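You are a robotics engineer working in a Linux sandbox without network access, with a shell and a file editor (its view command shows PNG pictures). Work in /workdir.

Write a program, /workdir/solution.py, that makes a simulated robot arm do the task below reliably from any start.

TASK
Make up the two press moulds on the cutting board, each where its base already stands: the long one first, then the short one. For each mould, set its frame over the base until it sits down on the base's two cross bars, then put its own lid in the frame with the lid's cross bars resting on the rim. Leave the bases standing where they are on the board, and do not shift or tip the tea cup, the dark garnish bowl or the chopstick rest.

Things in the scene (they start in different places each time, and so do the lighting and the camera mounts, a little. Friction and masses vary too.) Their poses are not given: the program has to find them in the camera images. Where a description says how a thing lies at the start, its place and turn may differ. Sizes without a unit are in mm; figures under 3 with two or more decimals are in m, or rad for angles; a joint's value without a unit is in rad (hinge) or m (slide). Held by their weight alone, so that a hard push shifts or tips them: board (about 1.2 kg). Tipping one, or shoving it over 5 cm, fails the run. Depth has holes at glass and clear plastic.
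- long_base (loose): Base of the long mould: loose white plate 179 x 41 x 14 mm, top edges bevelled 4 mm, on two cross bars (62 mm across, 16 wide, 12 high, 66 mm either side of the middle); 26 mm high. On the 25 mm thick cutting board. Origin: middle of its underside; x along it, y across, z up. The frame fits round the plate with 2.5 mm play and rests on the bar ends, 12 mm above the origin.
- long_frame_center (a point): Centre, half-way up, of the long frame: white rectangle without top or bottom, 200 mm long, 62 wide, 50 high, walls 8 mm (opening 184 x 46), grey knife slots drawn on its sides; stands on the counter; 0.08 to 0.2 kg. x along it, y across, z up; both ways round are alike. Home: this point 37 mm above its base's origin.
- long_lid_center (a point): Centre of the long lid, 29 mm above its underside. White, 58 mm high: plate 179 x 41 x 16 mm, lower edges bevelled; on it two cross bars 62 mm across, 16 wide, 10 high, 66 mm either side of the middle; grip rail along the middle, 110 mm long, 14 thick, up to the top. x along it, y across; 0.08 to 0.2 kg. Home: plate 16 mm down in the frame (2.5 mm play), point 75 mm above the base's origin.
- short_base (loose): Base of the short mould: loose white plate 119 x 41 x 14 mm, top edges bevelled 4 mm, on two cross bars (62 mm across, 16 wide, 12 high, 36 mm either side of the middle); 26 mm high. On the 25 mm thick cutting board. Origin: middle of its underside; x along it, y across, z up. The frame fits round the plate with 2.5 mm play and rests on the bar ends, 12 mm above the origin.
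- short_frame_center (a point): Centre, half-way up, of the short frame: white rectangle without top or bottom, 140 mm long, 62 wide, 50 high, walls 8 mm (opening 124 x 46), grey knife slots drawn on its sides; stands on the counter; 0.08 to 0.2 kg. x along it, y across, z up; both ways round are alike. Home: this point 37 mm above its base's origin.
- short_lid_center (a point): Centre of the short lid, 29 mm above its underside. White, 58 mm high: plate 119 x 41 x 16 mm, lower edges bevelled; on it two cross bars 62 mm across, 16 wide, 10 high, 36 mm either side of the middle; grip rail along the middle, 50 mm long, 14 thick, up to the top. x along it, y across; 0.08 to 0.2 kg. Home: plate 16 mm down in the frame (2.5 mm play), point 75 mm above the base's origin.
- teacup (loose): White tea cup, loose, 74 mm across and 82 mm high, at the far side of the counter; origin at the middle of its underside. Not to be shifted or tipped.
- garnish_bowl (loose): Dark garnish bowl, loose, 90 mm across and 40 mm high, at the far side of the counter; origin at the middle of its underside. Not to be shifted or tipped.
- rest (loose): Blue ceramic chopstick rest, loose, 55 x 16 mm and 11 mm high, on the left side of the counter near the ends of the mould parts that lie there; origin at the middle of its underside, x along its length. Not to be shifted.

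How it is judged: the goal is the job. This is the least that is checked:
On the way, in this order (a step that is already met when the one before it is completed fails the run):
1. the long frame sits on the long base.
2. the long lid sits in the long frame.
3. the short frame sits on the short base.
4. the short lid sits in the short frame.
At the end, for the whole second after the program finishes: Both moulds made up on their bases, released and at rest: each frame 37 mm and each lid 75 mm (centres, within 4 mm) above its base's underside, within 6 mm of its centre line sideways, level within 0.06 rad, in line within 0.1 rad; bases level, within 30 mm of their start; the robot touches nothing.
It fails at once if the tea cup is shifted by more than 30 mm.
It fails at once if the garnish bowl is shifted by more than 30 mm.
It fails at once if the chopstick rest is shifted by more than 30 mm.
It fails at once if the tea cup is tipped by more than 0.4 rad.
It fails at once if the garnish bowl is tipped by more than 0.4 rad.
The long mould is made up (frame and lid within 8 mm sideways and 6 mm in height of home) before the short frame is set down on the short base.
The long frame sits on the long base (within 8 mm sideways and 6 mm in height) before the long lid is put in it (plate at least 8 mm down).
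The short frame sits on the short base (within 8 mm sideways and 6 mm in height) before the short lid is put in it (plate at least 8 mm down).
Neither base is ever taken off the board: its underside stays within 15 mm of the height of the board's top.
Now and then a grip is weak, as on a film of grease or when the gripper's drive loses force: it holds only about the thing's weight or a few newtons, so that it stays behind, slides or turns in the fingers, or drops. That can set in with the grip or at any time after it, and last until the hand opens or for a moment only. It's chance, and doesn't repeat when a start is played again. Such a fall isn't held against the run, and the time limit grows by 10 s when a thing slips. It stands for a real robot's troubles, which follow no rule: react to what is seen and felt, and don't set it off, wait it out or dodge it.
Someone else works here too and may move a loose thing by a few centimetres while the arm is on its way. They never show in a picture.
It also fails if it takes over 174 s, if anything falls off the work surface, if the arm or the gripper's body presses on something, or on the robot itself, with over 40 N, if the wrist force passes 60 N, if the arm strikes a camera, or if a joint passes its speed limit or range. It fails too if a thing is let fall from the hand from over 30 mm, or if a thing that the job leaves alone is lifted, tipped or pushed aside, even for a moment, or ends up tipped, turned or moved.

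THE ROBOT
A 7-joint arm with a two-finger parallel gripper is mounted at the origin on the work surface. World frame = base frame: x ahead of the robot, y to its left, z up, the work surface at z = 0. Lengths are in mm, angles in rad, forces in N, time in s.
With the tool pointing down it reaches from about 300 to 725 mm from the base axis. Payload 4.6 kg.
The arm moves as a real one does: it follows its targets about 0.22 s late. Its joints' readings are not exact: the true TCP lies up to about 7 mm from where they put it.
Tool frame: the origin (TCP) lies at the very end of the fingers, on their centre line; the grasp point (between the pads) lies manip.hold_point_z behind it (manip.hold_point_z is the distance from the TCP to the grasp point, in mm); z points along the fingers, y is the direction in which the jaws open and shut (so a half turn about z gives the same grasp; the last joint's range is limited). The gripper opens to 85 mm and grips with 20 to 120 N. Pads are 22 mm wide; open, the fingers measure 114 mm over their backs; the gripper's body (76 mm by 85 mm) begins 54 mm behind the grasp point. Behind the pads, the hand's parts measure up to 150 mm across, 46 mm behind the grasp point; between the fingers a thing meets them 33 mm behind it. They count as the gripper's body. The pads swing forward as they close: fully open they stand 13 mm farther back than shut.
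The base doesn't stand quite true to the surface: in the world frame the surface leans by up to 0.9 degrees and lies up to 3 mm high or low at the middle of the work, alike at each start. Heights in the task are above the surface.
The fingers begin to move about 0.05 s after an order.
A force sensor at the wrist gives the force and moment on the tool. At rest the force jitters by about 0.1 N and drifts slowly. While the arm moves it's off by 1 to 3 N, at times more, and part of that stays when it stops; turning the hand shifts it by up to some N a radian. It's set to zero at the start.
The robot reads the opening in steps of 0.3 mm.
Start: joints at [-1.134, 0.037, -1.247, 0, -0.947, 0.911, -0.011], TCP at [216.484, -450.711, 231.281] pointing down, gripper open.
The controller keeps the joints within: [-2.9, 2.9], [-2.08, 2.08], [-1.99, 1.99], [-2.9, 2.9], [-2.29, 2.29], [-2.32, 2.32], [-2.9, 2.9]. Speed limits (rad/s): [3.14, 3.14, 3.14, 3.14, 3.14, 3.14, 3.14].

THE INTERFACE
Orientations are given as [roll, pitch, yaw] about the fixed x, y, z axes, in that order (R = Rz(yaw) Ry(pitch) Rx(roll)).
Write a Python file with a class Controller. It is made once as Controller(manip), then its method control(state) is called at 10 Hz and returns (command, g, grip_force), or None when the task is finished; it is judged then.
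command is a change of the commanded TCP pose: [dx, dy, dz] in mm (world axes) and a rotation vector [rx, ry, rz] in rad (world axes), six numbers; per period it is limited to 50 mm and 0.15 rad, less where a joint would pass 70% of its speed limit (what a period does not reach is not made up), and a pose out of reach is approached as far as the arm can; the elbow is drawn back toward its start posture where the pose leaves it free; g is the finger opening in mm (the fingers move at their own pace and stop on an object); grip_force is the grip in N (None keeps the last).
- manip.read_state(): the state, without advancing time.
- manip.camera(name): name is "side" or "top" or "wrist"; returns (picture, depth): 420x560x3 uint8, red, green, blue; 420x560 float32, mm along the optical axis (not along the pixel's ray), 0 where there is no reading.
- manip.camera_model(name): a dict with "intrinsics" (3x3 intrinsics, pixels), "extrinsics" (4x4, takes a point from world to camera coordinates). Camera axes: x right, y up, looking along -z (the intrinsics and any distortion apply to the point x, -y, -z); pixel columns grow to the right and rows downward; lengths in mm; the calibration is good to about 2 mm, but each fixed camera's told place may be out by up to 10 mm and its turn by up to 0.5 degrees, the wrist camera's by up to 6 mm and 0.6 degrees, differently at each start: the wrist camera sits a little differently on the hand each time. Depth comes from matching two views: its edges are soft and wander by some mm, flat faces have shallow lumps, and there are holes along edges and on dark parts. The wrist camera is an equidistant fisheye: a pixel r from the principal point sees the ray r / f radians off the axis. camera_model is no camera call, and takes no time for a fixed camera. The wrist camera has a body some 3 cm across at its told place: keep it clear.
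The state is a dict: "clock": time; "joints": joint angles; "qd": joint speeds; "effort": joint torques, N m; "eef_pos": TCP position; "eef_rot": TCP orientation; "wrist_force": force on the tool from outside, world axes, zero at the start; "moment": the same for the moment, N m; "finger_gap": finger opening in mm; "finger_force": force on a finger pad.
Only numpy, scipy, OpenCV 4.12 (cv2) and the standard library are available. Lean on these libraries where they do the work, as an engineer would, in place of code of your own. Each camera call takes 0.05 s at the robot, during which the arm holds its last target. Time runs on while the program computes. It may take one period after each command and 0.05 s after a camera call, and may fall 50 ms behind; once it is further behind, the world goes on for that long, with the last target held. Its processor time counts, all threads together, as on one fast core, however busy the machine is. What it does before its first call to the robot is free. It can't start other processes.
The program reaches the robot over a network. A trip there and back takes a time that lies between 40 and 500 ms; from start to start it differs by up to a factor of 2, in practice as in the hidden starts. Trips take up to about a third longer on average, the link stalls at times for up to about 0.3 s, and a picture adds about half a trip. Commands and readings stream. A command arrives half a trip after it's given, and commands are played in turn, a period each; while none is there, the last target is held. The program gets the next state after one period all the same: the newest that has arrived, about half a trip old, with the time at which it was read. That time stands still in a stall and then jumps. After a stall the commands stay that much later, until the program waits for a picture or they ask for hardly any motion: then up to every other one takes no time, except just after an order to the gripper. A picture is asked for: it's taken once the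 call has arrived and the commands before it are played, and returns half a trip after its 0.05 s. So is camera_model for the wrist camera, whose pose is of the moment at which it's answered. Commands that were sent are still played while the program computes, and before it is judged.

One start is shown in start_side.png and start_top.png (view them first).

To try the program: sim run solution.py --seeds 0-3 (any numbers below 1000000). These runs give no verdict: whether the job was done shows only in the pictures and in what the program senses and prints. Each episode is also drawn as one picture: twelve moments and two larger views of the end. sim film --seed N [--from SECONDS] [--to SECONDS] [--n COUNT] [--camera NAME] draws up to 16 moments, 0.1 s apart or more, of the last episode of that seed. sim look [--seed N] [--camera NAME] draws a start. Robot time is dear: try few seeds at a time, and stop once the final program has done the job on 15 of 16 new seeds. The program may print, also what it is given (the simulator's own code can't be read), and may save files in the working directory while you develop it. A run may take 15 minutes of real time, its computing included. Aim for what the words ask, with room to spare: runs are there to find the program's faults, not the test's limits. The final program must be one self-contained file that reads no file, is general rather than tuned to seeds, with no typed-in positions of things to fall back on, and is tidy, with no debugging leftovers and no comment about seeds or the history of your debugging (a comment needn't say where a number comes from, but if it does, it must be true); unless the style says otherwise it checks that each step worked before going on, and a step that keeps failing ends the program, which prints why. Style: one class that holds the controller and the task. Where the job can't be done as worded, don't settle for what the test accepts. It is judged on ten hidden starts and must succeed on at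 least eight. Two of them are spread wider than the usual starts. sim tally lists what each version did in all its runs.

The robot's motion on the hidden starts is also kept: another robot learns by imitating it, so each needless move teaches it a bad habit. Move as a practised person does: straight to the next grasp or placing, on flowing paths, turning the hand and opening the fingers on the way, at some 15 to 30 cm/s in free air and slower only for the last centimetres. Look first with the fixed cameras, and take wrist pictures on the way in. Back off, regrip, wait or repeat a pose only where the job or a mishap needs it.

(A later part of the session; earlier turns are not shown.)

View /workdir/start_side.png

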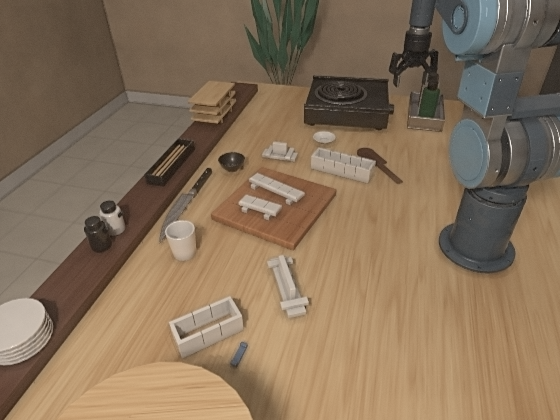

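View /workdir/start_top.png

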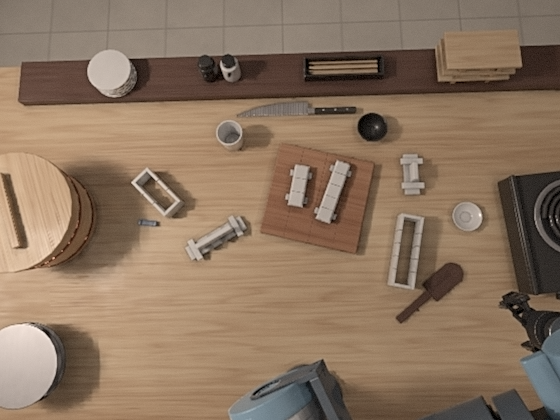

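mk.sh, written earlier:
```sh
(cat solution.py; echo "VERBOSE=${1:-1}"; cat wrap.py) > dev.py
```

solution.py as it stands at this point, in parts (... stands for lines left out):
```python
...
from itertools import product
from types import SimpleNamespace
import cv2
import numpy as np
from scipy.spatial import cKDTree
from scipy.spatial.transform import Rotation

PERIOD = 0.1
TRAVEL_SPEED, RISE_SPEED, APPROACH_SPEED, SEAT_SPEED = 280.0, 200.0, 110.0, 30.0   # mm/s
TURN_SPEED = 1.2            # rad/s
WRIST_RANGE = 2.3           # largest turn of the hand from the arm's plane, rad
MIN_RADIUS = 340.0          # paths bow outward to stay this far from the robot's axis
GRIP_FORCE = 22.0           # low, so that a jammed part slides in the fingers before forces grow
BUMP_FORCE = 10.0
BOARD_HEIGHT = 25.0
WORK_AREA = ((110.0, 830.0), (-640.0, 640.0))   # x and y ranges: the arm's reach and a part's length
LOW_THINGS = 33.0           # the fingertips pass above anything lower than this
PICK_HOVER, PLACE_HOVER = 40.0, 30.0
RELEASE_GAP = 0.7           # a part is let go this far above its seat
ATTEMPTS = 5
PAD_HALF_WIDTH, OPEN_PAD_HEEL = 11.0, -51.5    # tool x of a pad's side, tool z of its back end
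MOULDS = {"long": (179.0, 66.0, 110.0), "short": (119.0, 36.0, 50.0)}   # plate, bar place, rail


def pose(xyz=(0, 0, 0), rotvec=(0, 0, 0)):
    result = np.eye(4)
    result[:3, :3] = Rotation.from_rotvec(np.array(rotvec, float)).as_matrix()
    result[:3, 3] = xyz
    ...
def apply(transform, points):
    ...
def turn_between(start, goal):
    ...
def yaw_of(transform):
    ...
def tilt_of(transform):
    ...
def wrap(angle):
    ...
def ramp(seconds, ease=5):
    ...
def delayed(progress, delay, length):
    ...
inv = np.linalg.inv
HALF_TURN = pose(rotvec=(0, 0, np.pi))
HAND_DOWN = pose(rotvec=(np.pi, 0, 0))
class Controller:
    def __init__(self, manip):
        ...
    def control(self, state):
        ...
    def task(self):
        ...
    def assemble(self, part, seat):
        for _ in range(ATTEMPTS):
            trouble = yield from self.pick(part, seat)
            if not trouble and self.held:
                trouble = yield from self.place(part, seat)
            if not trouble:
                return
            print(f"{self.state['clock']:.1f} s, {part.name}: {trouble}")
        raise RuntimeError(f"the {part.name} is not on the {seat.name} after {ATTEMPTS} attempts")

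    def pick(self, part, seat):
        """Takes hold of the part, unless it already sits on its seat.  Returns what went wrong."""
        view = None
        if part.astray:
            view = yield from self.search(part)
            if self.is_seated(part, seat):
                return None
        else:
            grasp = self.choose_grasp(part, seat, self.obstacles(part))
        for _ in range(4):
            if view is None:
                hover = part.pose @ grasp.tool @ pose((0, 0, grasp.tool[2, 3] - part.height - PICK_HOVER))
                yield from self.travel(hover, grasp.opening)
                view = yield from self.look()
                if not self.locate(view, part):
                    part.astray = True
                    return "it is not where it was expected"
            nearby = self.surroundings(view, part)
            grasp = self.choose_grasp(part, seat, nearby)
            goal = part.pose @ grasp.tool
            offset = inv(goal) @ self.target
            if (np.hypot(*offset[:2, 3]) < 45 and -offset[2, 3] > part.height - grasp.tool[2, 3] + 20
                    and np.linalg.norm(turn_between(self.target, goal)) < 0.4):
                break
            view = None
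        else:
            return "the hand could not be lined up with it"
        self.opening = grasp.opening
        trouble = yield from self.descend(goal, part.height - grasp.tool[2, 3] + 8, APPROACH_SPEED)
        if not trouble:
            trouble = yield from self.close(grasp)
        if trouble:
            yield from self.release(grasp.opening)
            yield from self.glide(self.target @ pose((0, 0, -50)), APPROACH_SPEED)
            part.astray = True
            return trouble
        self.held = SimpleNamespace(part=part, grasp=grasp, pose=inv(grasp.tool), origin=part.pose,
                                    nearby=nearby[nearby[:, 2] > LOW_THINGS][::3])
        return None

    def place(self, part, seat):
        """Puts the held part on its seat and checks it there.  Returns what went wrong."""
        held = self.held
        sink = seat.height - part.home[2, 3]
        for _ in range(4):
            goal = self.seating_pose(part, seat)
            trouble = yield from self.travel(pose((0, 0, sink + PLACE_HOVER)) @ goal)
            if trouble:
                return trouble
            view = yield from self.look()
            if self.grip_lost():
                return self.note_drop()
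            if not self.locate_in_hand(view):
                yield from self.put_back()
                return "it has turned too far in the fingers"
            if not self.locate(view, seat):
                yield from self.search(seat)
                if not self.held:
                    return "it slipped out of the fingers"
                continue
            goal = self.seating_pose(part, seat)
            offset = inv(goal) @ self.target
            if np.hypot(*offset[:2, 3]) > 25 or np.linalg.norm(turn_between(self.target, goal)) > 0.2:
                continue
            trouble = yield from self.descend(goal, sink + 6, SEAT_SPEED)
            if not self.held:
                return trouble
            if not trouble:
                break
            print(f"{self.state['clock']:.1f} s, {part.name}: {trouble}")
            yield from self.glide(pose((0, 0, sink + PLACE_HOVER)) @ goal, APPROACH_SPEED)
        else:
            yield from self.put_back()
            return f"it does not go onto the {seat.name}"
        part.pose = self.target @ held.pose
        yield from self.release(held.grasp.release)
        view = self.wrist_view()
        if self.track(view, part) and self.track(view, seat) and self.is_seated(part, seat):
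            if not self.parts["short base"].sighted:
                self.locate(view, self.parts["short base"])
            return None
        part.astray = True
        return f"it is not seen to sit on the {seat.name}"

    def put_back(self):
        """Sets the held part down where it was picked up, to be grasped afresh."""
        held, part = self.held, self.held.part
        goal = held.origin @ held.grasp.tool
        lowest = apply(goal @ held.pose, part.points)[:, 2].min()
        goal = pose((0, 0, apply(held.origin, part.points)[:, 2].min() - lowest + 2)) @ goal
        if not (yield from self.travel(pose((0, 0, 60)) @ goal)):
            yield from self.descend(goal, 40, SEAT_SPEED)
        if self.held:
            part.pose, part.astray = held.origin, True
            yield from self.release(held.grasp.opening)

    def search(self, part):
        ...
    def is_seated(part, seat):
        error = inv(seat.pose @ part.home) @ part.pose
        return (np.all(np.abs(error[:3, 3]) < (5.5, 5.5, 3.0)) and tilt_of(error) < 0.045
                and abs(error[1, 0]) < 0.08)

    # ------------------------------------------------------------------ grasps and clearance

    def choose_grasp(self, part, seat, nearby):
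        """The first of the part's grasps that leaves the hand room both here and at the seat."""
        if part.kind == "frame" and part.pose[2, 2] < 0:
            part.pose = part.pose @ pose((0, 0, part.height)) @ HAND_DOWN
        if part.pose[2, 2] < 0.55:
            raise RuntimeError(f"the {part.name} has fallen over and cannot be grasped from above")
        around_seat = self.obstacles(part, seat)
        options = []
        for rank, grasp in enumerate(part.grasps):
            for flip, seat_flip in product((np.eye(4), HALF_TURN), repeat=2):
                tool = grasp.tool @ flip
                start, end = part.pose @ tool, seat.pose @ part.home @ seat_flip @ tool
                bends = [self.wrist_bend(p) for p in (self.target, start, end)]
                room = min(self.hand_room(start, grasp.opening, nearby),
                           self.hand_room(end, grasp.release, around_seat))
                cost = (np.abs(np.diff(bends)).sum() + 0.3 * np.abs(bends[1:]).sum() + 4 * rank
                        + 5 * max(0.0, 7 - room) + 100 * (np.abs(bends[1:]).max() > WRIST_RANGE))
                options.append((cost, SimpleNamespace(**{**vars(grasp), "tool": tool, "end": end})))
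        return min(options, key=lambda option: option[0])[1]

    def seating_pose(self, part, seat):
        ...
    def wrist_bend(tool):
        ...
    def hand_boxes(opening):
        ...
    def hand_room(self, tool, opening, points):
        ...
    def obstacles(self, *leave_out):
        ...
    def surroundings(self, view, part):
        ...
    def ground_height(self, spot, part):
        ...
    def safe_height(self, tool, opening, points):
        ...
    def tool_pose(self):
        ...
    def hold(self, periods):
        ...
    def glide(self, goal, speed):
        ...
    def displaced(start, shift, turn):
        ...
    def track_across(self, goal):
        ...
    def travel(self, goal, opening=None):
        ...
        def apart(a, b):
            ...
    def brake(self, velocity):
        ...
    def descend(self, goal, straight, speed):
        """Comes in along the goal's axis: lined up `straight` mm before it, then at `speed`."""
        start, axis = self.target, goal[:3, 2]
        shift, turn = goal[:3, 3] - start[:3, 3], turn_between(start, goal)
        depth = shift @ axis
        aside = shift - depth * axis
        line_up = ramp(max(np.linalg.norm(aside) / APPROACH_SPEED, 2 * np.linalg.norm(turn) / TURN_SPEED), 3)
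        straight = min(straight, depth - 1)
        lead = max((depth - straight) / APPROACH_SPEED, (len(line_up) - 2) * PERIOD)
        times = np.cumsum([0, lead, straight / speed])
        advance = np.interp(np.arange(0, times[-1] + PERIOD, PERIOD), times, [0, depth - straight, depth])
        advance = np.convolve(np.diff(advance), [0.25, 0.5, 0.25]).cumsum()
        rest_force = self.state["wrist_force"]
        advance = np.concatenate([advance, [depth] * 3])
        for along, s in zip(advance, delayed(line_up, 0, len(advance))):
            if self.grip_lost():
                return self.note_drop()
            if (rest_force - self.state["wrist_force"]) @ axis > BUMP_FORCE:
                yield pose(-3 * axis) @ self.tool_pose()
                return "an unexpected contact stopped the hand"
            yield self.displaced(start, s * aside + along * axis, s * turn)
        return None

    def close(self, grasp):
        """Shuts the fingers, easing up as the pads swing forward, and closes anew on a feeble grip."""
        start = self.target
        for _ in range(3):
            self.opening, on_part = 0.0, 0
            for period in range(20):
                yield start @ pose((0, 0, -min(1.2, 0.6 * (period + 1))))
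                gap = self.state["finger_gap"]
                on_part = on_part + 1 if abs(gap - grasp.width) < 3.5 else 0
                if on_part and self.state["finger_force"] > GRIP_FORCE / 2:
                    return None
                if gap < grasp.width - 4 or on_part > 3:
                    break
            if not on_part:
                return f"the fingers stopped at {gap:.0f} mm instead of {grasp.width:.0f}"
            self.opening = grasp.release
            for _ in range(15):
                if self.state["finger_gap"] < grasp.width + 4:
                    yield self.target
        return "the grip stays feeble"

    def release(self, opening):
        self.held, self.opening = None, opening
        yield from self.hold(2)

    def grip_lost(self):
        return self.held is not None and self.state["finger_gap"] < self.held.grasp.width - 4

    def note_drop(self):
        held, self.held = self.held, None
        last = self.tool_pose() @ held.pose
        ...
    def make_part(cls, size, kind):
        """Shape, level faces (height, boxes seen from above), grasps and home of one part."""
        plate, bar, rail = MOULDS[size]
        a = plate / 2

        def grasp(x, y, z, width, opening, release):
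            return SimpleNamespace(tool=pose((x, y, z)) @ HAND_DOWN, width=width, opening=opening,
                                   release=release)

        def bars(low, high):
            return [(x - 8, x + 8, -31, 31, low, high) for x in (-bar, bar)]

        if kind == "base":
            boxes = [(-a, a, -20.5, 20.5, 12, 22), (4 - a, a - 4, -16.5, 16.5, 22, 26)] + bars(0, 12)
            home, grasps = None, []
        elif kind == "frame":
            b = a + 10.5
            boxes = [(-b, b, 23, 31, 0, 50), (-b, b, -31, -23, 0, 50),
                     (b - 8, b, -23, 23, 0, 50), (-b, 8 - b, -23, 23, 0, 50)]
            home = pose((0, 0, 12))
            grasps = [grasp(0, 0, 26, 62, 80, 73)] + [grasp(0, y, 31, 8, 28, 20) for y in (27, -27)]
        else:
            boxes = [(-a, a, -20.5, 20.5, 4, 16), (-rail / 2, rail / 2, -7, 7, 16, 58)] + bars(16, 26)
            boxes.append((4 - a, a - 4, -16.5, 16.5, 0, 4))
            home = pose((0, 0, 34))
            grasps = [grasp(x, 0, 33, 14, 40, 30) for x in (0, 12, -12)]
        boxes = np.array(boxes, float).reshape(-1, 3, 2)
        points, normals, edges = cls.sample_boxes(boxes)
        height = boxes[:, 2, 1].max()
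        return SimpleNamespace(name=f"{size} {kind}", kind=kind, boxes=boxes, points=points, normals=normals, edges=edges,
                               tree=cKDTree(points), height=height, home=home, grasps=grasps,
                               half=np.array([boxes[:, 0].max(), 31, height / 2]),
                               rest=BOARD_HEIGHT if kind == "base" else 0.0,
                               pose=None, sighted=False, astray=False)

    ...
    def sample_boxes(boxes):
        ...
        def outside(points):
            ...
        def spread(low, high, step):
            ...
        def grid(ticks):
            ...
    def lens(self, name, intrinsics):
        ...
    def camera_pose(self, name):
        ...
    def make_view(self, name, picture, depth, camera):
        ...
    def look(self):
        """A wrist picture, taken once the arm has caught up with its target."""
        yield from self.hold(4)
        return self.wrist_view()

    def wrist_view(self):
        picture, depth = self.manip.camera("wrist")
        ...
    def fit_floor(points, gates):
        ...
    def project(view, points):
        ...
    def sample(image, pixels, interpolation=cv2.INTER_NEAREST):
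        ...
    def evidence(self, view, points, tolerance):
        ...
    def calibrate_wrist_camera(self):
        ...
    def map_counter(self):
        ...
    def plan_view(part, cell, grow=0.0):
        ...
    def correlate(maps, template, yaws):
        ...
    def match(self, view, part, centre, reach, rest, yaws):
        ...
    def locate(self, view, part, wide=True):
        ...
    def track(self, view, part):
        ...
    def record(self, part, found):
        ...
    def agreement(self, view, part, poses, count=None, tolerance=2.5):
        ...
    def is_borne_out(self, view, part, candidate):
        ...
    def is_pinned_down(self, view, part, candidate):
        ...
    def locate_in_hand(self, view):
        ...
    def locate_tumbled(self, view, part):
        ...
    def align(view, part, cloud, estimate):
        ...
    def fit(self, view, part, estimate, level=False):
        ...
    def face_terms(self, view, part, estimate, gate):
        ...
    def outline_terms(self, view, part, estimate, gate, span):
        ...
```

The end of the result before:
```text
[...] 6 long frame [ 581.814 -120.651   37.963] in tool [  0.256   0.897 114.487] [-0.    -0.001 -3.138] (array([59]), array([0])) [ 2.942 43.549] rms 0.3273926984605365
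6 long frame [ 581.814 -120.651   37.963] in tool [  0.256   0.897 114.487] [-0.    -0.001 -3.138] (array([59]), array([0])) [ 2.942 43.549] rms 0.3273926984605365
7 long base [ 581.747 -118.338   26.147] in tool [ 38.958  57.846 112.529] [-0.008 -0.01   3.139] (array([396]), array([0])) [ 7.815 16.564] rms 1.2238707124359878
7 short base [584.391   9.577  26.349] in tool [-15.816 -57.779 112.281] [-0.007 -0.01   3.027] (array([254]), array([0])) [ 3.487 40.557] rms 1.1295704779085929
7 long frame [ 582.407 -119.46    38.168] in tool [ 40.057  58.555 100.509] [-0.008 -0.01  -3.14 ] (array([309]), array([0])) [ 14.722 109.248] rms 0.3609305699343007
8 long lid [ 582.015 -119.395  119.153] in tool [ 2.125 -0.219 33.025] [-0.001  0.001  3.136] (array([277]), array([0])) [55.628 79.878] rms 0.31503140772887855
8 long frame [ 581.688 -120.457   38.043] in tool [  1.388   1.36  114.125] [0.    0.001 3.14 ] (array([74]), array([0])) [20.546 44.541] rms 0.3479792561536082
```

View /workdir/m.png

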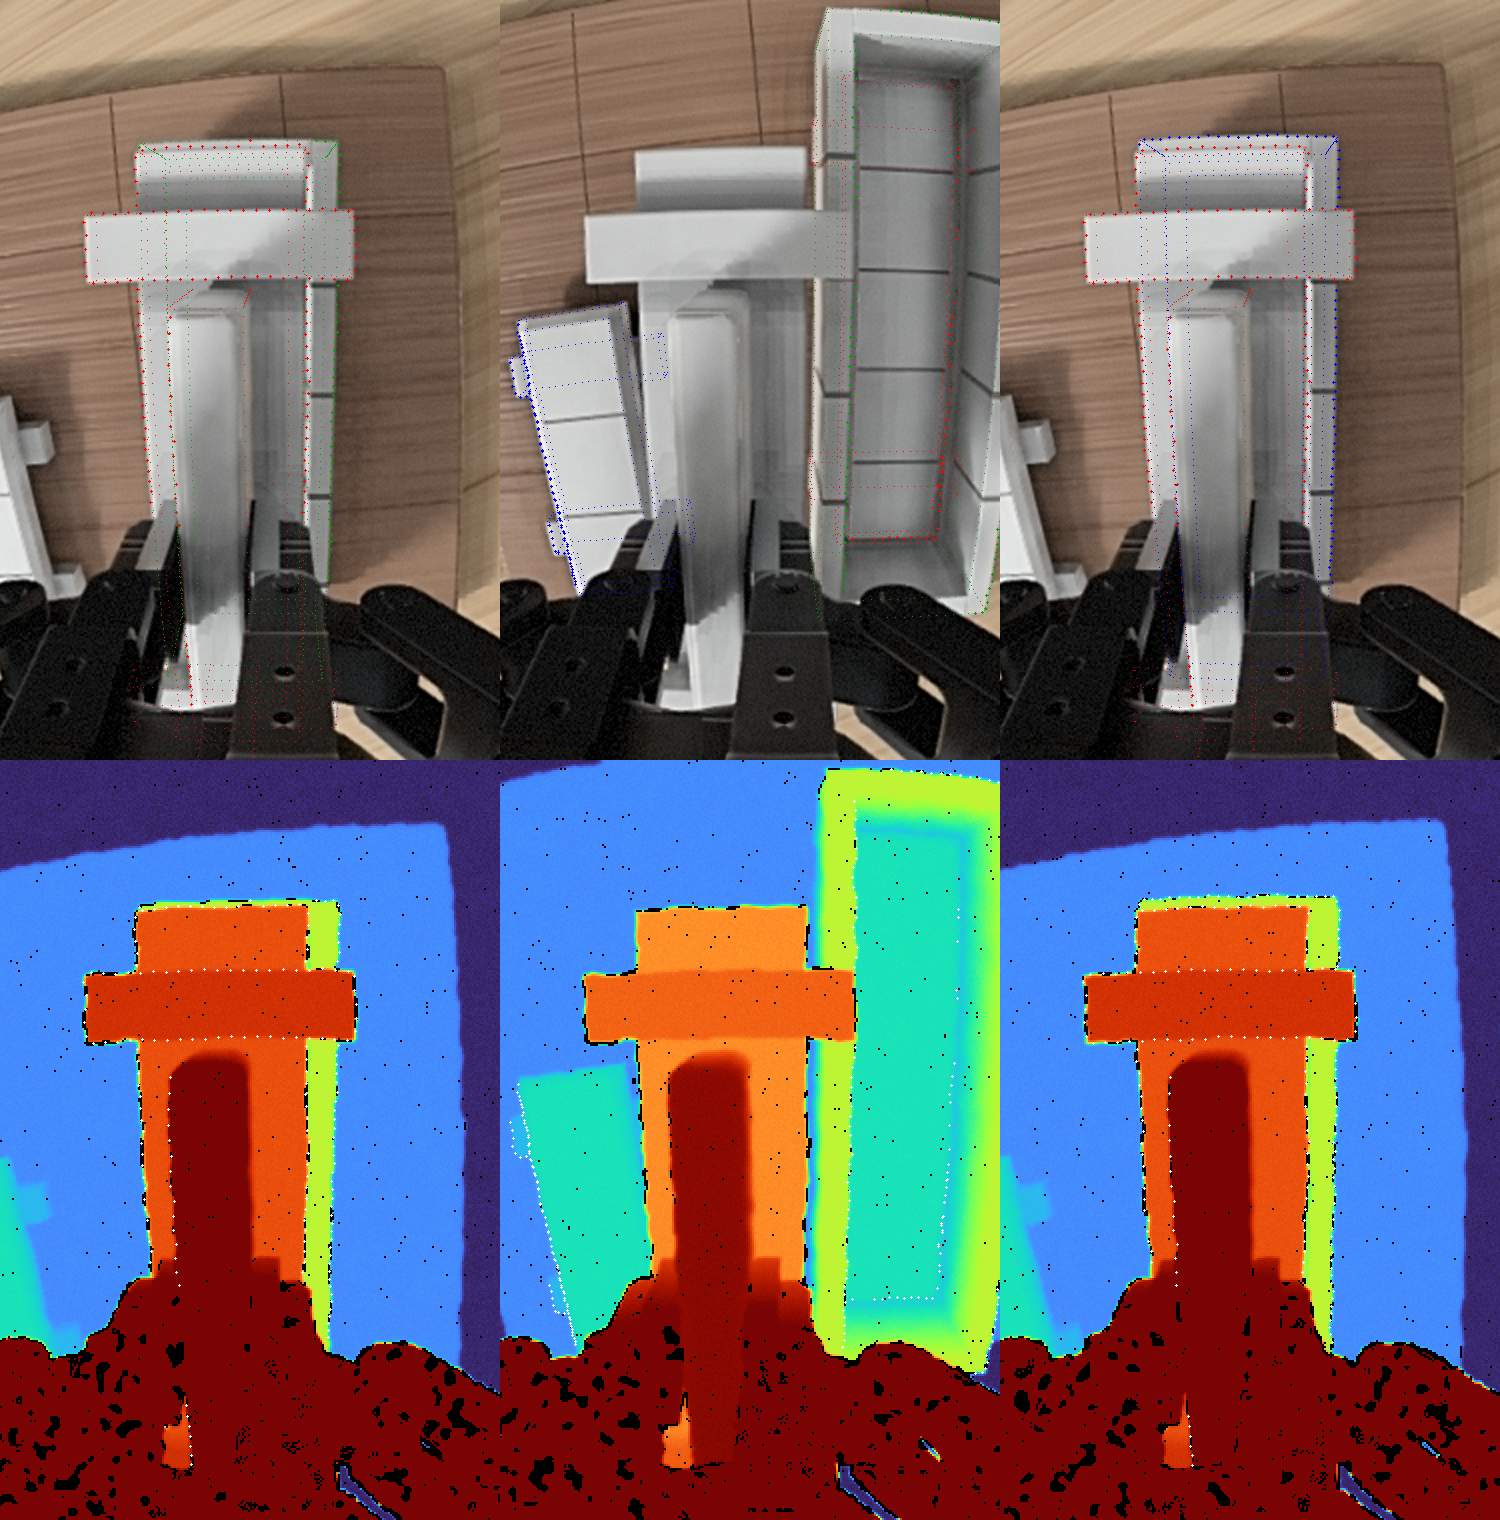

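```bash
cd /workdir; cat > ed.py <<'E'
s=open('solution.py').read()
def rep(a,b):
    global s
    assert s.count(a)>=1,a
    s=s.replace(a,b)
rep("""            trouble = yield from self.travel(pose((0, 0, sink + PLACE_HOVER)) @ goal)
""","""            trouble = yield from self.travel(pose((0, 0, sink + PLACE_HOVER)) @ goal @ stand_off)
""")
rep("""        sink = seat.height - part.home[2, 3]
""","""        sink = seat.height - part.home[2, 3]
        stand_off = pose((-7 if part.kind == "lid" else 0, 0, 0))   # so that the frame's end shows past a lid
""")
rep("WRIST_RANGE = 2.3           # largest turn of the hand from the arm's plane, rad","WRIST_RANGE = 2.6           # largest turn of the hand from the arm's plane, rad")
rep("for rank, grasp in enumerate(part.grasps):","for grasp in part.grasps:")
rep("""                cost = (np.abs(np.diff(bends)).sum() + 0.3 * np.abs(bends[1:]).sum() + 4 * rank
                        + 5 * max(0.0, 7 - room) + 100 * (np.abs(bends[1:]).max() > WRIST_RANGE))
""","""                cost = (np.abs(np.diff(bends)).sum() + 0.4 * np.abs(bends[1:]).sum()
                        + 100 * max(0.0, np.abs(bends[1:]).max() - wrist_range)
                        + 5 * max(0.0, wanted_room - room) + 4 * np.any(tool[:2, 3] != 0))
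""")
rep('''    def choose_grasp(self, part, seat, nearby):
        """The first of the part's grasps that leaves the hand room both here and at the seat."""
''','''    def choose_grasp(self, part, seat, nearby, planning=False):
        """The grasp that leaves the hand room, here and at the seat, for the least turning.

        A central grasp is preferred.  A plan made from afar keeps extra margins, so that it seldom
        has to be changed on a closer look.
        """
        wrist_range, wanted_room = (WRIST_RANGE - 0.4, 9.0) if planning else (WRIST_RANGE, 5.0)
''')
rep("self.choose_grasp(part, seat, self.obstacles(part))","self.choose_grasp(part, seat, self.obstacles(part), planning=True)")
rep("""+ 4 * np.any(tool[:2, 3] != 0))
""","""+ 4 * np.any(tool[:2, 3] != 0))
                if not planning:
                    cost += 0.3 * np.linalg.norm(start[:2, 3] - self.target[:2, 3])
""")
s=s.replace("""                if not planning:
                    cost += 0.3 * np.linalg.norm(start[:2, 3] - self.target[:2, 3])
""","""                if planned and np.allclose(tool, planned.tool):
                    cost -= 6
""").replace("planning=False","planned=None").replace(", planning=True)",")").replace("(WRIST_RANGE - 0.4, 9.0) if planning else (WRIST_RANGE, 5.0)","(WRIST_RANGE, 5.0) if planned else (WRIST_RANGE - 0.4, 8.0)")
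rep("""A plan made from afar keeps extra margins, so that it seldom
        has to be changed on a closer look.""","""A first plan keeps extra margins and is then held to,
        unless a closer look shows that it leaves too little room.""")
rep("self.choose_grasp(part, seat, nearby)","self.choose_grasp(part, seat, nearby, grasp)")
rep("        view = None\n        if part.astray","        view = grasp = None\n        if part.astray")
rep("""                yield pose(-3 * axis) @ self.tool_pose()
""","")
rep("""        yield from self.hold(4)
        return self.wrist_view()""","""        yield from self.hold(4)
        view = self.wrist_view()
        if np.linalg.norm(view.tool[:3, 3] - self.target[:3, 3]) > 4:
            self.target = view.tool     # the arm has dropped a part of some command
        return view""")
rep("""        height = boxes[:, 2, 1].max()
""","""        if bevel:
            low, high = bevel
            keep = ~(((points[:, 2] > low) & (points[:, 2] < high)) | ((points[:, 2] == ledge) & (normals[:, 2] != 0)))
            points, normals = points[keep], normals[keep]
            edges = edges[(edges[:, 0, 2] < low) | (edges[:, 0, 2] > high) | (edges[:, 0, 2] == ledge)]
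        height = boxes[:, 2, 1].max()
""")
s=s.replace("""        if bevel:
            low, high = bevel
            keep = ~(((points[:, 2] > low) & (points[:, 2] < high)) | ((points[:, 2] == ledge) & (normals[:, 2] != 0)))
            points, normals = points[keep], normals[keep]
            edges = edges[(edges[:, 0, 2] < low) | (edges[:, 0, 2] > high) | (edges[:, 0, 2] == ledge)]
""","""        if bevel:   # the boxes give a step in its place, which no picture will show
            wide, narrow = bevel
            keep = np.abs((points[:, 2] - wide) / (narrow - wide) - 0.45) > 0.5
            points, normals = points[keep], normals[keep]
            edges = edges[(edges[:, 0, 2] - wide) / (narrow - wide) <= 0]
""")
rep("home, grasps = None, []","home, grasps, bevel = None, [], (22, 26)")
rep("home = pose((0, 0, 12))","home, bevel = pose((0, 0, 12)), None")
rep("home = pose((0, 0, 34))","home, bevel = pose((0, 0, 34)), (4, 0)")
open('solution.py','w').write(s)
E
python3 ed.py
cat > fault.py <<'E'

_Dev = Controller
class Controller(_Dev):
    done = set()
    def descend(s, goal, straight, speed):
        n = s.held and s.held.part.name
        if n in FAULTS and n not in s.done:
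            s.done.add(n); kind, xyz, rot = FAULTS[n]; print('INJECT', n, FAULTS[n])
            goal = s.displaced(goal, goal[:3,:3] @ np.array(xyz, float), goal[:3,:3] @ np.array(rot, float))
            if kind == 'letgo':
                yield from s.glide(goal, 60); yield from s.hold(3); return None
        return (yield from super().descend(goal, straight, speed))
E
mkf(){ sh mk.sh 1; (cat dev.py; echo "FAULTS=$2"; cat fault.py) > $1; }
mkf f1.py "{'long frame':('jam',(0,11,0),(0,0,0)),'long lid':('jam',(12,0,0),(0,0,0)),'short frame':('letgo',(0,14,-22),(0,0,0.2)),'short lid':('letgo',(0,13,-22),(0,0,0.1))}"
sim run f1.py --seeds 5
```

```text
seed 5: stopped at 8.98 s: the force at the wrist passed 60 N (8.98 s, 0.12 s of it while the program computed)
  peaks (forces smoothed over 0.04 s; joint_speed as a share of its limit): {'wrist_N': 61.58, 'joint_speed': 0.19}
  printed:
    3.2 #2 long frame seen 338 miss 0 moved [-6.8 -2.1 -1.8] rot [-0.003  0.017  0.031] z 0.1 tilt 0.001
    7.8 #3 long frame seen 148 miss 0 moved [ 0.2 -0.3 -0.5] rot [-0.003 -0.002 -0.001] z 79.5 tilt 0.021
    7.8 #3 long base seen 376 miss 0 moved [-0.8 -2.2  2.2] rot [-0.008  0.018  0.007] z 25.1 tilt 0.000
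    INJECT long frame ('jam', (0, 11, 0), (0, 0, 0))
    8.8 s, long frame: an unexpected contact stopped the hand
    log d497d7cd
seed 5 drawn, picture: /workdir/pics/film_16_5.png
1 run
```

```bash
cd /workdir; python3 - <<'E'
import pickle,numpy as np
np.set_printoptions(suppress=True,linewidth=200,precision=1)
L=pickle.load(open('/workdir/data/d497d7cd.pkl','rb'))
for st,t,o,dt,h in L['ticks'][-14:]: print('%.2f'%st['clock'],t[:3,3],st['eef_pos'],o,'%.1f %.1f'%(st['finger_gap'],st['finger_force']),st['wrist_force'],'%.2f'%dt)
import glob
# z-force noise during normal descents with a load
for f in glob.glob('/workdir/data/????????.pkl'):
    L=pickle.load(open(f,'rb'));T=L['ticks'];out=[]
    for v in L['views']:
        if v['held']:
            st=L['pics'][v['idx']][2]; seg=[x for x in T if st['clock']<=x[0]['clock']<st['clock']+1.9 and x[4]]
            if seg: out.append(max(x[0]['wrist_force'][2]-st['wrist_force'][2] for x in seg))
    ff=[x[0]['finger_force'] for x in T if x[4]]
    print(f[-12:],np.array(out),'minff',min(ff), 'pic dt',np.round(L['pics'][1][2]['clock']-L['pics'][0][2]['clock'],2))
E
```

```text
7.18 [578.8  91.9 107.7] [561.7  66.6 109.1] 0.0 61.4 24.3 [-1.7  0.  -1.4] 0.00
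7.29 [578.8  91.9 107.7] [570.5  80.1 108.9] 0.0 61.4 24.3 [-0.6 -0.7 -1.5] 0.00
7.39 [578.8  91.9 107.7] [575.   86.9 108.6] 0.0 61.4 24.3 [-0.3 -1.5 -2. ] 0.00
7.49 [578.1  89.6 104.9] [577.1  89.9 108.3] 0.0 61.4 24.3 [-0.4 -0.7 -1.8] 0.07
7.88 [576.8  85.   96.8] [578.7  91.6 108. ] 0.0 61.4 24.4 [-0.8 -1.1 -1.6] 0.00
7.99 [576.3  82.7  88. ] [578.8  91.6 108. ] 0.0 61.4 24.4 [-1.1 -1.1 -1.7] 0.00
8.08 [576.4  82.7  83.1] [578.7  91.6 107.9] 0.0 61.4 24.4 [-1.1 -1.4 -1.6] 0.00
8.19 [576.5  82.7  80.1] [578.7  90.7 105.8] 0.0 61.4 24.4 [-0.6 -0.9 -1.5] 0.00
8.29 [576.5  82.7  77.1] [578.2  87.8 100.7] 0.0 61.4 24.4 [-0.6 -0.7 -1.3] 0.00
8.39 [576.6  82.7  74.1] [576.9  85.   93.7] 0.0 61.4 24.4 [-1.  -1.3 -2.3] 0.00
8.48 [576.7  82.7  71.1] [576.1  83.6  88.2] 0.0 61.4 24.4 [-1.2 -1.1 -1.7] 0.00
8.59 [576.7  82.7  68.4] [576.4  83.   83.8] 0.0 61.4 24.4 [-1.  -0.5 -1.7] 0.00
8.68 [576.8  82.7  66.8] [576.7  82.8  80.9] 0.0 61.4 24.4 [-0.7 -1.2 -2. ] 0.00
8.79 [576.8  82.9  67.5] [577.4  82.6  79.2] 0.0 61.4 29.6 [-9.4 -4.4 34.2] 0.00
a5d191e1.pkl [0.4 0.1 0.7 0.5 0.5 0.5] minff 21.493826508522034 pic dt 0.54
01d97fe0.pkl [0.3 0.5 0.6 0.5] minff 15.223298370838165 pic dt 0.58
07f673ce.pkl [0.5 0.6 0.3 0.5] minff 16.04085937142372 pic dt 0.5
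fac1da20.pkl [0.6 0.9 0.6 0.4] minff 23.052768409252167 pic dt 0.56
acb1397f.pkl [1.1 0.8 0.4 0.8] minff 5.7770490646362305 pic dt 0.42
583d2bc0.pkl [0.3 0.9 0.7 0.7] minff 21.52554541826248 pic dt 0.62
d497d7cd.pkl [35.6] minff 21.309111714363098 pic dt 0.58
82d59e85.pkl [0.3 0.6 0.6 0.3] minff 3.8631687685847282 pic dt 0.53
a886d8ea.pkl [0.8 0.9 0.2 0.5] minff 21.3774973154068 pic dt 0.53
adeb91f5.pkl [0.6 0.4 0.3 0.6] minff 21.951525807380676 pic dt 0.51
cdcd37f8.pkl [0.6 0.4 0.5 0.8] minff 21.487616300582886 pic dt 0.57
ca0744c0.pkl [0.9 0.  2.8 0.7] minff 1.9810331985354424 pic dt 0.51
ba73d7b5.pkl [0.7 0.4 0.4 0.8] minff 21.50898367166519 pic dt 0.67
```

```bash
cd /workdir; cat > ed.py <<'E'
s=open('solution.py').read()
def rep(a,b):
    global s
    assert s.count(a)>=1,a
    s=s.replace(a,b)
rep("RELEASE_GAP = 0.7  ","RELEASE_GAP = 2.0  ")
rep("BUMP_FORCE = 10.0","BUMP_FORCE = 7.0")
rep("GRIP_FORCE = 22.0           # low, so that a jammed part slides in the fingers before forces grow","GRIP_FORCE = 22.0           # N")
rep("""            trouble = yield from self.descend(goal, sink + 6, SEAT_SPEED)
""","""            trouble = yield from self.lower(part, seat, sink + 6)
""")
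rep('''    def put_back(self):''','''    def lower(self, part, seat, straight):
        """Lowers the held part home, measuring it anew whenever the grip changes on the way."""
        for _ in range(ATTEMPTS):
            trouble = yield from self.descend(self.seating_pose(part, seat), straight, SEAT_SPEED)
            if trouble != GRIP_CHANGED:
                break
            view = yield from self.look()
            if self.grip_lost():
                return self.note_drop()
            if not self.locate_in_hand(view):
                break
        return trouble

    def put_back(self):''')
rep("ATTEMPTS = 5\n",'ATTEMPTS = 5\nGRIP_CHANGED = "the grip changed, so it may have slid in the fingers"\n')
rep("""        straight = min(straight, depth - 1)
        lead = max((depth - straight) / APPROACH_SPEED, (len(line_up) - 2) * PERIOD)
""","""        straight = np.clip(depth, 0, straight)
        lead = max(abs(depth - straight) / APPROACH_SPEED, (len(line_up) - 2) * PERIOD)
""")
rep("""        rest_force = self.state["wrist_force"]
        advance = np.concatenate([advance, [depth] * 3])
""","""        advance = np.concatenate([advance, [depth] * 3])
        rest_force, was_firm = self.state["wrist_force"], self.grip_firm()
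""")
rep("""            if (rest_force - self""","""            if self.held and self.grip_firm() != was_firm:
                return GRIP_CHANGED
            if (rest_force - self""")
rep("""if on_part and self.state["finger_force"] > GRIP_FORCE / 2:""","if on_part and self.grip_firm():")
rep("    def grip_lost(self):","""    def grip_firm(self):
        return self.state["finger_force"] > GRIP_FORCE / 2

    def grip_lost(self):""")
rep("""            yield from self.descend(goal, 40, SEAT_SPEED)
""","""            while (yield from self.descend(goal, 40, SEAT_SPEED)) == GRIP_CHANGED:
                pass
""")
s=s.replace("""            while (yield from self.descend(goal, 40, SEAT_SPEED)) == GRIP_CHANGED:
                pass
""","""            for _ in range(ATTEMPTS):
                if (yield from self.descend(goal, 40, SEAT_SPEED)) != GRIP_CHANGED:
                    break
""")
open('solution.py','w').write(s)
E
python3 ed.py
cat > fault.py <<'E'

_Dev = Controller
class Controller(_Dev):
    done = set(); fake=0; loose=0
    def control(s, st):
        if s.fake>0:
            s.fake-=1
            if s.fake<2: st=dict(st,finger_force=3.0)
        r=super().control(st)
        if r is not None and s.loose>0:
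            s.loose-=1; r=(r[0],s.lw,r[2])
        return r
    def assemble(s,part,seat):
        s.cur=part.name
        return (yield from super().assemble(part,seat))
    def close(s,g):
        r=yield from super().close(g)
        if FAULTS.get(s.cur,'x')[0]=='stay' and s.cur not in s.done:
            s.done.add(s.cur); s.loose=7; s.lw=g.width+8; print('INJECT stay')
        return r
    def descend(s, goal, straight, speed):
        n = s.cur
        if n in FAULTS and n not in s.done:
            kind, xyz, rot = FAULTS[n]
            if (kind=='askew' and not s.held) or (kind in('letgo','dip') and s.held):
                s.done.add(n); print('INJECT', n, FAULTS[n])
                goal = s.displaced(goal, goal[:3,:3] @ np.array(xyz, float), goal[:3,:3] @ np.array(rot, float))
                if kind=='dip': s.fake=7
                if kind == 'letgo':
                    yield from s.glide(goal, 60); yield from s.hold(3); return None
        return (yield from super().descend(goal, straight, speed))
E
mkf(){ sh mk.sh 1; (cat dev.py; echo "FAULTS=$2"; cat fault.py) > $1; }
mkf f1.py "{'long frame':('askew',(10,0,-4),(0,0.25,0)),'long lid':('stay',0,0),'short frame':('letgo',(0,14,-18),(0,0,0.2)),'short lid':('letgo',(0,13,-20),(0,0,0.1))}"
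mkf f2.py "{'long frame':('letgo',(15,10,-18),(0,0,0.1)),'long lid':('letgo',(20,0,-20),(0,0,0.05)),'short frame':('dip',(0,0,0),(0,0,0)),'short lid':('askew',(6,0,-6),(0,-0.3,0))}"
sim run f1.py --seeds 5; sim run f2.py --seeds 10
```

```text
seed 5: ran (54.78 s, 0.49 s of it while the program computed)
  peaks (forces smoothed over 0.04 s; joint_speed as a share of its limit): {'wrist_N': 7.95, 'joint_speed': 0.36}
  printed:
    3.2 #2 long frame seen 341 miss 0 moved [-6.8 -2.2 -1.7] rot [-0.004  0.016  0.031] z 0.1 tilt 0.002
    INJECT long frame ('askew', (10, 0, -4), (0, 0.25, 0))
    8.1 #3 long frame seen 151 miss 0 moved [17.2 -0.  -0.7] rot [ 0.002 -0.249  0.001] z 81.2 tilt 0.266
    8.1 #3 long base seen 346 miss 0 moved [-0.6 -2.3  2.1] rot [-0.008  0.018  0.008] z 25.0 tilt 0.000
    9.5 #4 long frame seen 152 miss 0 moved [0.2 0.  0.1] rot [-0.    -0.001  0.   ] z 82.5 tilt 0.002
    9.5 #4 long base seen 312 miss 0 moved [-0.9 -0.1  1. ] rot [-0.001  0.002  0.004] z 25.1 tilt 0.000
    11.4 #5 long frame seen 155 miss 0 moved [ 0.1 -0.  -1.8] rot [-0.002 -0.004  0.001] z 37.2 tilt 0.003
    11.4 #5 long base seen 251 miss 0 moved [1.6 0.1 0.1] rot [ 0.006 -0.004 -0.001] z 25.0 tilt 0.006
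      11.4 SEAT long frame True [-1.4 -0.1  0.1] tilt 0.008 yaw 0.002
    11.4 #5 short base seen 245 miss 0 moved [ 2.6 -1.6  2.5] rot [-0.013  0.018  0.027] z 25.0 tilt 0.003
    13.6 #6 long lid seen 443 miss 4 moved [-1.7  2.   3.8] rot [ 0.01  -0.019 -0.015] z -0.0 tilt 0.003
    INJECT stay
    16.6 s, long lid: it slipped out of the fingers
    18.2 #7 long base seen 185 miss 0 moved [-0.8 -1.5 -1.1] rot [-0.006  0.     0.003] z 25.2 tilt 0.001
    18.2 #7 long frame seen 673 miss 1 moved [-0.7 -0.1 -1.3] rot [ 0.    -0.    -0.003] z 37.2 tilt 0.002
    18.2 #7 long lid seen 566 miss 17 moved [12.1 78.9  3.8] rot [ 0.01  -0.019  0.096] z 0.0 tilt 0.004
      18.2 SEAT long lid False [   1.9 -186.5  -71.3] tilt 0.003 yaw -0.226
    19.8 #8 long lid seen 442 miss 5 moved [-0.2  0.5  0.1] rot [ 0.005 -0.    -0.   ] z -0.1 tilt 0.008
    23.4 #9 long lid seen 267 miss 0 moved [-0.7  0.1 -0.4] rot [ 0.003  0.002 -0.003] z 118.7 tilt 0.007
    23.4 #9 long frame seen 88 miss 0 moved [-0.5  1.2  0.2] rot [ 0.003  0.002 -0.001] z 37.1 tilt 0.000
    25.4 #10 long lid seen 322 miss 0 moved [-0.1  0.  -2. ] rot [0.006 0.001 0.001] z 71.2 tilt 0.006
    25.4 #10 long frame seen 108 miss 0 moved [ 0.5 -0.5  0. ] rot [-0.003  0.     0.001] z 37.2 tilt 0.002
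      25.4 SEAT long lid True [-0.4  0.4  0. ] tilt 0.003 yaw 0.000
    28.4 #11 short frame seen 171 miss 0 moved [3.  3.  1.6] rot [-0.016 -0.007  0.003] z 0.0 tilt 0.002
      pinch grasp
    32.9 #12 short frame seen 116 miss 0 moved [ 0.4 -0.  -0.1] rot [ 0.    -0.    -0.002] z 84.3 tilt 0.005
    32.9 #12 short base seen 216 miss 0 moved [-0.3  1.  -1. ] rot [ 0.005 -0.001 -0.007] z 25.0 tilt 0.000
    INJECT short frame ('letgo', (0, 14, -18), (0, 0, 0.2))
    34.8 #13 short frame seen 392 miss 1 moved [ -1.9  -8.2 -11.2] rot [-0.249  0.03   0.02 ] z 45.6 tilt 0.251
    34.8 #13 short base seen 88 miss 0 moved [-0.5 -1.9  0.2] rot [ 0.001  0.003 -0.011] z 25.0 tilt 0.003
      34.8 SEAT short frame False [2.1 7.7 8.6] tilt 0.251 yaw -0.172
    34.8 s, short frame: it is not seen to sit on the short base
    36.2 #14 long base seen 23 miss 26 moved [-12.9  13.4  21.4] rot [-0.126  0.046 -0.033] z 46.3 tilt 0.137
    36.2 #14 short base seen 180 miss 0 moved [-0.3  0.6  0.1] rot [-0.    -0.001 -0.003] z 25.0 tilt 0.003
    36.2 #14 long lid seen 328 miss 10 moved [ 0.1 -1.3 -0.2] rot [-0.011 -0.001  0.003] z 71.1 tilt 0.003
    36.2 #14 short frame seen 353 miss 3 moved [0.  0.1 0.1] rot [ 0.001 -0.004 -0.002] z 45.5 tilt 0.250
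      36.2 SEAT short frame False [2.5 7.2 8.6] tilt 0.249 yaw -0.170
    39.5 #15 short frame seen 141 miss 4 moved [ 0.5  0.2 -1.3] rot [0.007 0.005 0.001] z 82.1 tilt 0.009
    39.5 #15 short base seen 264 miss 0 moved [ 0.1 -1.3 -0.2] rot [ 0.001 -0.002 -0.014] z 24.9 tilt 0.000
    41.5 #16 short frame seen 133 miss 0 moved [-0.   0.  -1.8] rot [-0.003 -0.     0.002] z 37.2 tilt 0.001
    41.5 #16 short base seen 228 miss 0 moved [-0.1 -0.   0. ] rot [-0.003 -0.001  0.002] z 25.0 tilt 0.002
      41.5 SEAT short frame True [0.1 0.  0.2] tilt 0.001 yaw -0.001
    44.4 #17 short lid seen 323 miss 1 moved [1.  2.5 1.8] rot [-0.027  0.001  0.044] z -0.1 tilt 0.007
    49.0 #18 short lid seen 187 miss 2 moved [-0.3 -0.2 -0.3] rot [-0.003  0.004 -0.003] z 119.9 tilt 0.005
    49.0 #18 short frame seen 74 miss 0 moved [-0.9  0.2 -0.5] rot [ 0.001  0.    -0.002] z 37.2 tilt 0.000
    INJECT short lid ('letgo', (0, 13, -20), (0, 0, 0.1))
    50.8 #19 short lid seen 228 miss 2 moved [-0.5  3.3 -7.3] rot [ 0.187  0.017 -0.013] z 85.6 tilt 0.188
    50.8 #19 short frame seen 86 miss 0 moved [0.1 1.3 0.4] rot [ 0.001 -0.002 -0.006] z 37.2 tilt 0.002
      50.8 SEAT short lid False [-0.4 15.  14.4] tilt 0.187 yaw -0.104
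    50.8 s, short lid: it is not seen to sit on the short frame
    52.2 #20 long lid seen 435 miss 17 moved [ 0.   0.1 -0.1] rot [ 0.003  0.    -0.001] z 71.2 tilt 0.000
    52.2 #20 short lid seen 311 miss 2 moved [  0.1 -19.7 -10.8] rot [-0.192 -0.009  0.094] z 71.2 tilt 0.005
      52.2 SEAT short lid True [-2.3 -2.2  0.1] tilt 0.006 yaw -0.012
    Both moulds are made up.
    log d497d7cd
seed 5 drawn, picture: /workdir/pics/film_17_5.png
1 run
seed 10: ran (62.13 s, 0.7 s of it while the program computed)
  peaks (forces smoothed over 0.04 s; joint_speed as a share of its limit): {'wrist_N': 12.68, 'joint_speed': 0.33}
  printed:
    4.6 #2 long frame seen 370 miss 1 moved [4.1 1.9 1.2] rot [ 0.013 -0.018  0.   ] z -0.1 tilt 0.002
    8.7 #3 long frame seen 148 miss 0 moved [-0.8  0.8 -0.7] rot [ 0.002  0.    -0.001] z 81.0 tilt 0.019
    8.7 #3 long base seen 369 miss 0 moved [2.2 0.1 1.7] rot [ 0.007 -0.018  0.015] z 25.0 tilt 0.000
    INJECT long frame ('letgo', (15, 10, -18), (0, 0, 0.1))
    10.5 #4 long frame seen 157 miss 0 moved [-1.   1.  -7.2] rot [0.141 0.034 0.005] z 49.9 tilt 0.147
    10.5 #4 long base seen 301 miss 0 moved [-0.3 -0.2 -0.1] rot [-0.002 -0.001  0.001] z 25.0 tilt 0.000
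      10.5 SEAT long frame False [14.5 -8.6 12.9] tilt 0.147 yaw -0.094
    10.5 s, long frame: it is not seen to sit on the long base
    12.0 #5 long base seen 254 miss 0 moved [0.3 0.3 0.4] rot [-0.011 -0.     0.003] z 25.0 tilt 0.012
    12.0 #5 short base seen 222 miss 2 moved [-2.7 -5.2  1.2] rot [-0.001 -0.022  0.01 ] z 24.9 tilt 0.006
    12.0 #5 long frame seen 139 miss 237 moved [-11.2  23.8  10. ] rot [0.298 0.039 0.251] z 63.1 tilt 0.445
    12.0 #5 long frame seen 898 miss 191 moved [ 20.2 -36.2  40.3] rot [ 0.384 -3.021 -0.548] z 83.5 tilt 0.505
    12.0 #5 long frame seen 901 miss 198 moved [ 16.1 -19.   -6.5] rot [-0.069  0.518 -2.845] z 39.8 tilt 0.506
    12.0 #5 long frame seen 297 miss 265 moved [-191.3 -334.4   -9.2] rot [-0.035 -0.185 -2.325] z -0.3 tilt 0.004
    12.0 #5 long frame seen 205 miss 431 moved [ 135.4 -181.2  -29.3] rot [0.792 1.375 0.86 ] z -9.8 tilt 1.555
    13.7 #6 long base seen 257 miss 0 moved [ 1.  -0.1  0.1] rot [ 0.009 -0.     0.002] z 25.0 tilt 0.003
    13.7 #6 short base seen 265 miss 1 moved [1.1 0.3 0.1] rot [ 0.008  0.004 -0.009] z 25.0 tilt 0.004
    13.7 #6 long frame seen 103 miss 247 moved [-2.2  1.3 -5.6] rot [-0.259 -0.023  0.232] z 44.2 tilt 0.114
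    13.7 #6 long frame seen 1363 miss 44 moved [  1.  -41.1  40.4] rot [ 0.383 -3.022 -0.55 ] z 83.6 tilt 0.506
    13.7 #6 long frame seen 1363 miss 44 moved [ -3.5 -24.1  -6.4] rot [-0.068  0.518 -2.846] z 39.8 tilt 0.506
    13.7 #6 long frame seen 401 miss 24 moved [186.5 135.4 -77.9] rot [1.21  1.614 1.026] z -14.9 tilt 1.251
    13.7 #6 long frame seen 401 miss 23 moved [233.2 143.6 -93.5] rot [-1.03  -1.006  1.576] z -30.8 tilt 1.252
      13.7 SEAT long frame False [  7.1 -31.4   2.7] tilt 0.508 yaw -0.151
    16.1 #7 long frame seen 346 miss 2 moved [ 2.4  2.1 -0.7] rot [ 0.007  0.    -0.005] z 39.8 tilt 0.503
    19.5 #8 long frame seen 149 miss 0 moved [ 0.6 -0.8 -1.1] rot [-0.001 -0.    -0.   ] z 82.6 tilt 0.002
    19.5 #8 long base seen 375 miss 0 moved [-1.3 -0.  -0.5] rot [ 0.     0.    -0.002] z 25.0 tilt 0.000
    21.4 #9 long frame seen 158 miss 0 moved [ 0.   0.2 -1.9] rot [-0.004 -0.001  0.003] z 37.0 tilt 0.003
    21.4 #9 long base seen 313 miss 0 moved [-0.3 -0.   0.1] rot [0.003 0.001 0.001] z 25.0 tilt 0.002
      21.4 SEAT long frame True [ 0.3 -0.1 -0. ] tilt 0.001 yaw -0.002
    24.6 #10 long lid seen 431 miss 5 moved [0.5 2.1 4.2] rot [-0.005 -0.015  0.01 ] z -0.2 tilt 0.004
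    29.2 #11 long lid seen 266 miss 0 moved [-0.9  0.8 -0.5] rot [ 0.01   0.001 -0.   ] z 118.6 tilt 0.012
    29.2 #11 long frame seen 95 miss 1 moved [-0.6  0.2  0. ] rot [ 0.002  0.001 -0.001] z 36.9 tilt 0.000
    INJECT long lid ('letgo', (20, 0, -20), (0, 0, 0.05))
    31.1 #12 long lid seen 340 miss 0 moved [  1.5  -1.5 -14.1] rot [ 0.005 -0.11   0.038] z 79.0 tilt 0.110
    31.1 #12 long frame seen 80 miss 0 moved [ 0.3 -0.5 -0.3] rot [-0.002 -0.001 -0.002] z 36.8 tilt 0.002
      31.1 SEAT long lid False [-21.7   1.7   8.2] tilt 0.111 yaw 0.010
    31.1 s, long lid: it is not seen to sit on the long frame
    32.5 #13 short base seen 232 miss 2 moved [-1.4  0.1 -0.1] rot [-0.008 -0.003  0.004] z 24.9 tilt 0.006
    32.5 #13 long frame seen 263 miss 12 moved [-0.4 -0.1  0.4] rot [0.    0.    0.002] z 36.9 tilt 0.002
    32.5 #13 long lid seen 432 miss 8 moved [0.2 0.3 0.2] rot [ 0.001  0.    -0.003] z 78.9 tilt 0.111
      32.5 SEAT long lid False [-21.4   1.5   8. ] tilt 0.111 yaw 0.015
    35.7 #14 long lid seen 267 miss 0 moved [-0.5  0.6 -0.8] rot [ 0.004 -0.     0.001] z 118.3 tilt 0.006
    35.7 #14 long frame seen 94 miss 0 moved [ 0.3 -0.2 -0.1] rot [ 0.002 -0.001  0.002] z 36.8 tilt 0.000
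    37.8 #15 long lid seen 324 miss 0 moved [ 0.1 -0.1 -2.1] rot [ 0.004 -0.002  0.002] z 70.8 tilt 0.004
    37.8 #15 long frame seen 113 miss 0 moved [-0.1 -0.  -0.2] rot [-0.003  0.002 -0.004] z 36.7 tilt 0.004
      37.8 SEAT long lid True [-0.1 -0.   0.1] tilt 0.001 yaw -0.006
    40.8 #16 short frame seen 330 miss 2 moved [ 1.4 -1.1 -2.2] rot [-0.014 -0.005  0.02 ] z -0.2 tilt 0.006
    46.0 #17 short frame seen 173 miss 2 moved [ 0.9  0.9 -0.3] rot [ 0.007 -0.    -0.004] z 82.9 tilt 0.003
    46.0 #17 short base seen 258 miss 0 moved [0.8 1.3 0.1] rot [0.008 0.002 0.004] z 24.9 tilt 0.000
    INJECT short frame ('dip', (0, 0, 0), (0, 0, 0))
    47.3 #18 short frame seen 172 miss 2 moved [-0.1  0.   0.1] rot [0.001 0.002 0.002] z 50.9 tilt 0.001
    48.8 #19 short frame seen 169 miss 0 moved [ 0.  -0.3 -1.9] rot [ 0.001  0.001 -0.   ] z 37.0 tilt 0.001
    48.8 #19 short base seen 229 miss 0 moved [ 1.1 -0.3  0. ] rot [-0.001 -0.001 -0.003] z 24.9 tilt 0.002
      48.8 SEAT short frame True [-1.  -0.1  0.1] tilt 0.003 yaw 0.003
    51.5 #20 short lid seen 300 miss 6 moved [-2.5 -0.3  0.7] rot [-0.021  0.013  0.025] z -0.2 tilt 0.006
    INJECT short lid ('askew', (6, 0, -6), (0, -0.3, 0))
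    56.1 #21 short lid seen 273 miss 5 moved [-4.6 -0.4 -7.6] rot [-0.004  0.301  0.003] z 111.7 tilt 0.300
    56.1 #21 short frame seen 79 miss 0 moved [ 0.8  0.3 -0.1] rot [-0.001 -0.001  0.002] z 36.9 tilt 0.000
    57.5 #22 short lid seen 275 miss 4 moved [-0.   0.  -0.1] rot [ 0.     0.002 -0.001] z 121.8 tilt 0.006
    57.5 #22 short frame seen 87 miss 0 moved [-0.9  0.5 -0.6] rot [ 0.002  0.002 -0.006] z 36.9 tilt 0.000
    59.6 #23 short lid seen 294 miss 4 moved [-0.4  0.2 -2.3] rot [-0.005  0.004  0.002] z 70.8 tilt 0.006
    59.6 #23 short frame seen 98 miss 2 moved [ 0.4 -0.6 -0.1] rot [-0.004 -0.003  0.001] z 37.0 tilt 0.004
      59.6 SEAT short lid True [ 0.   0.3 -0.2] tilt 0.009 yaw -0.001
    Both moulds are made up.
    log 583d2bc0
seed 10 drawn, picture: /workdir/pics/film_18_10.png
1 run
```

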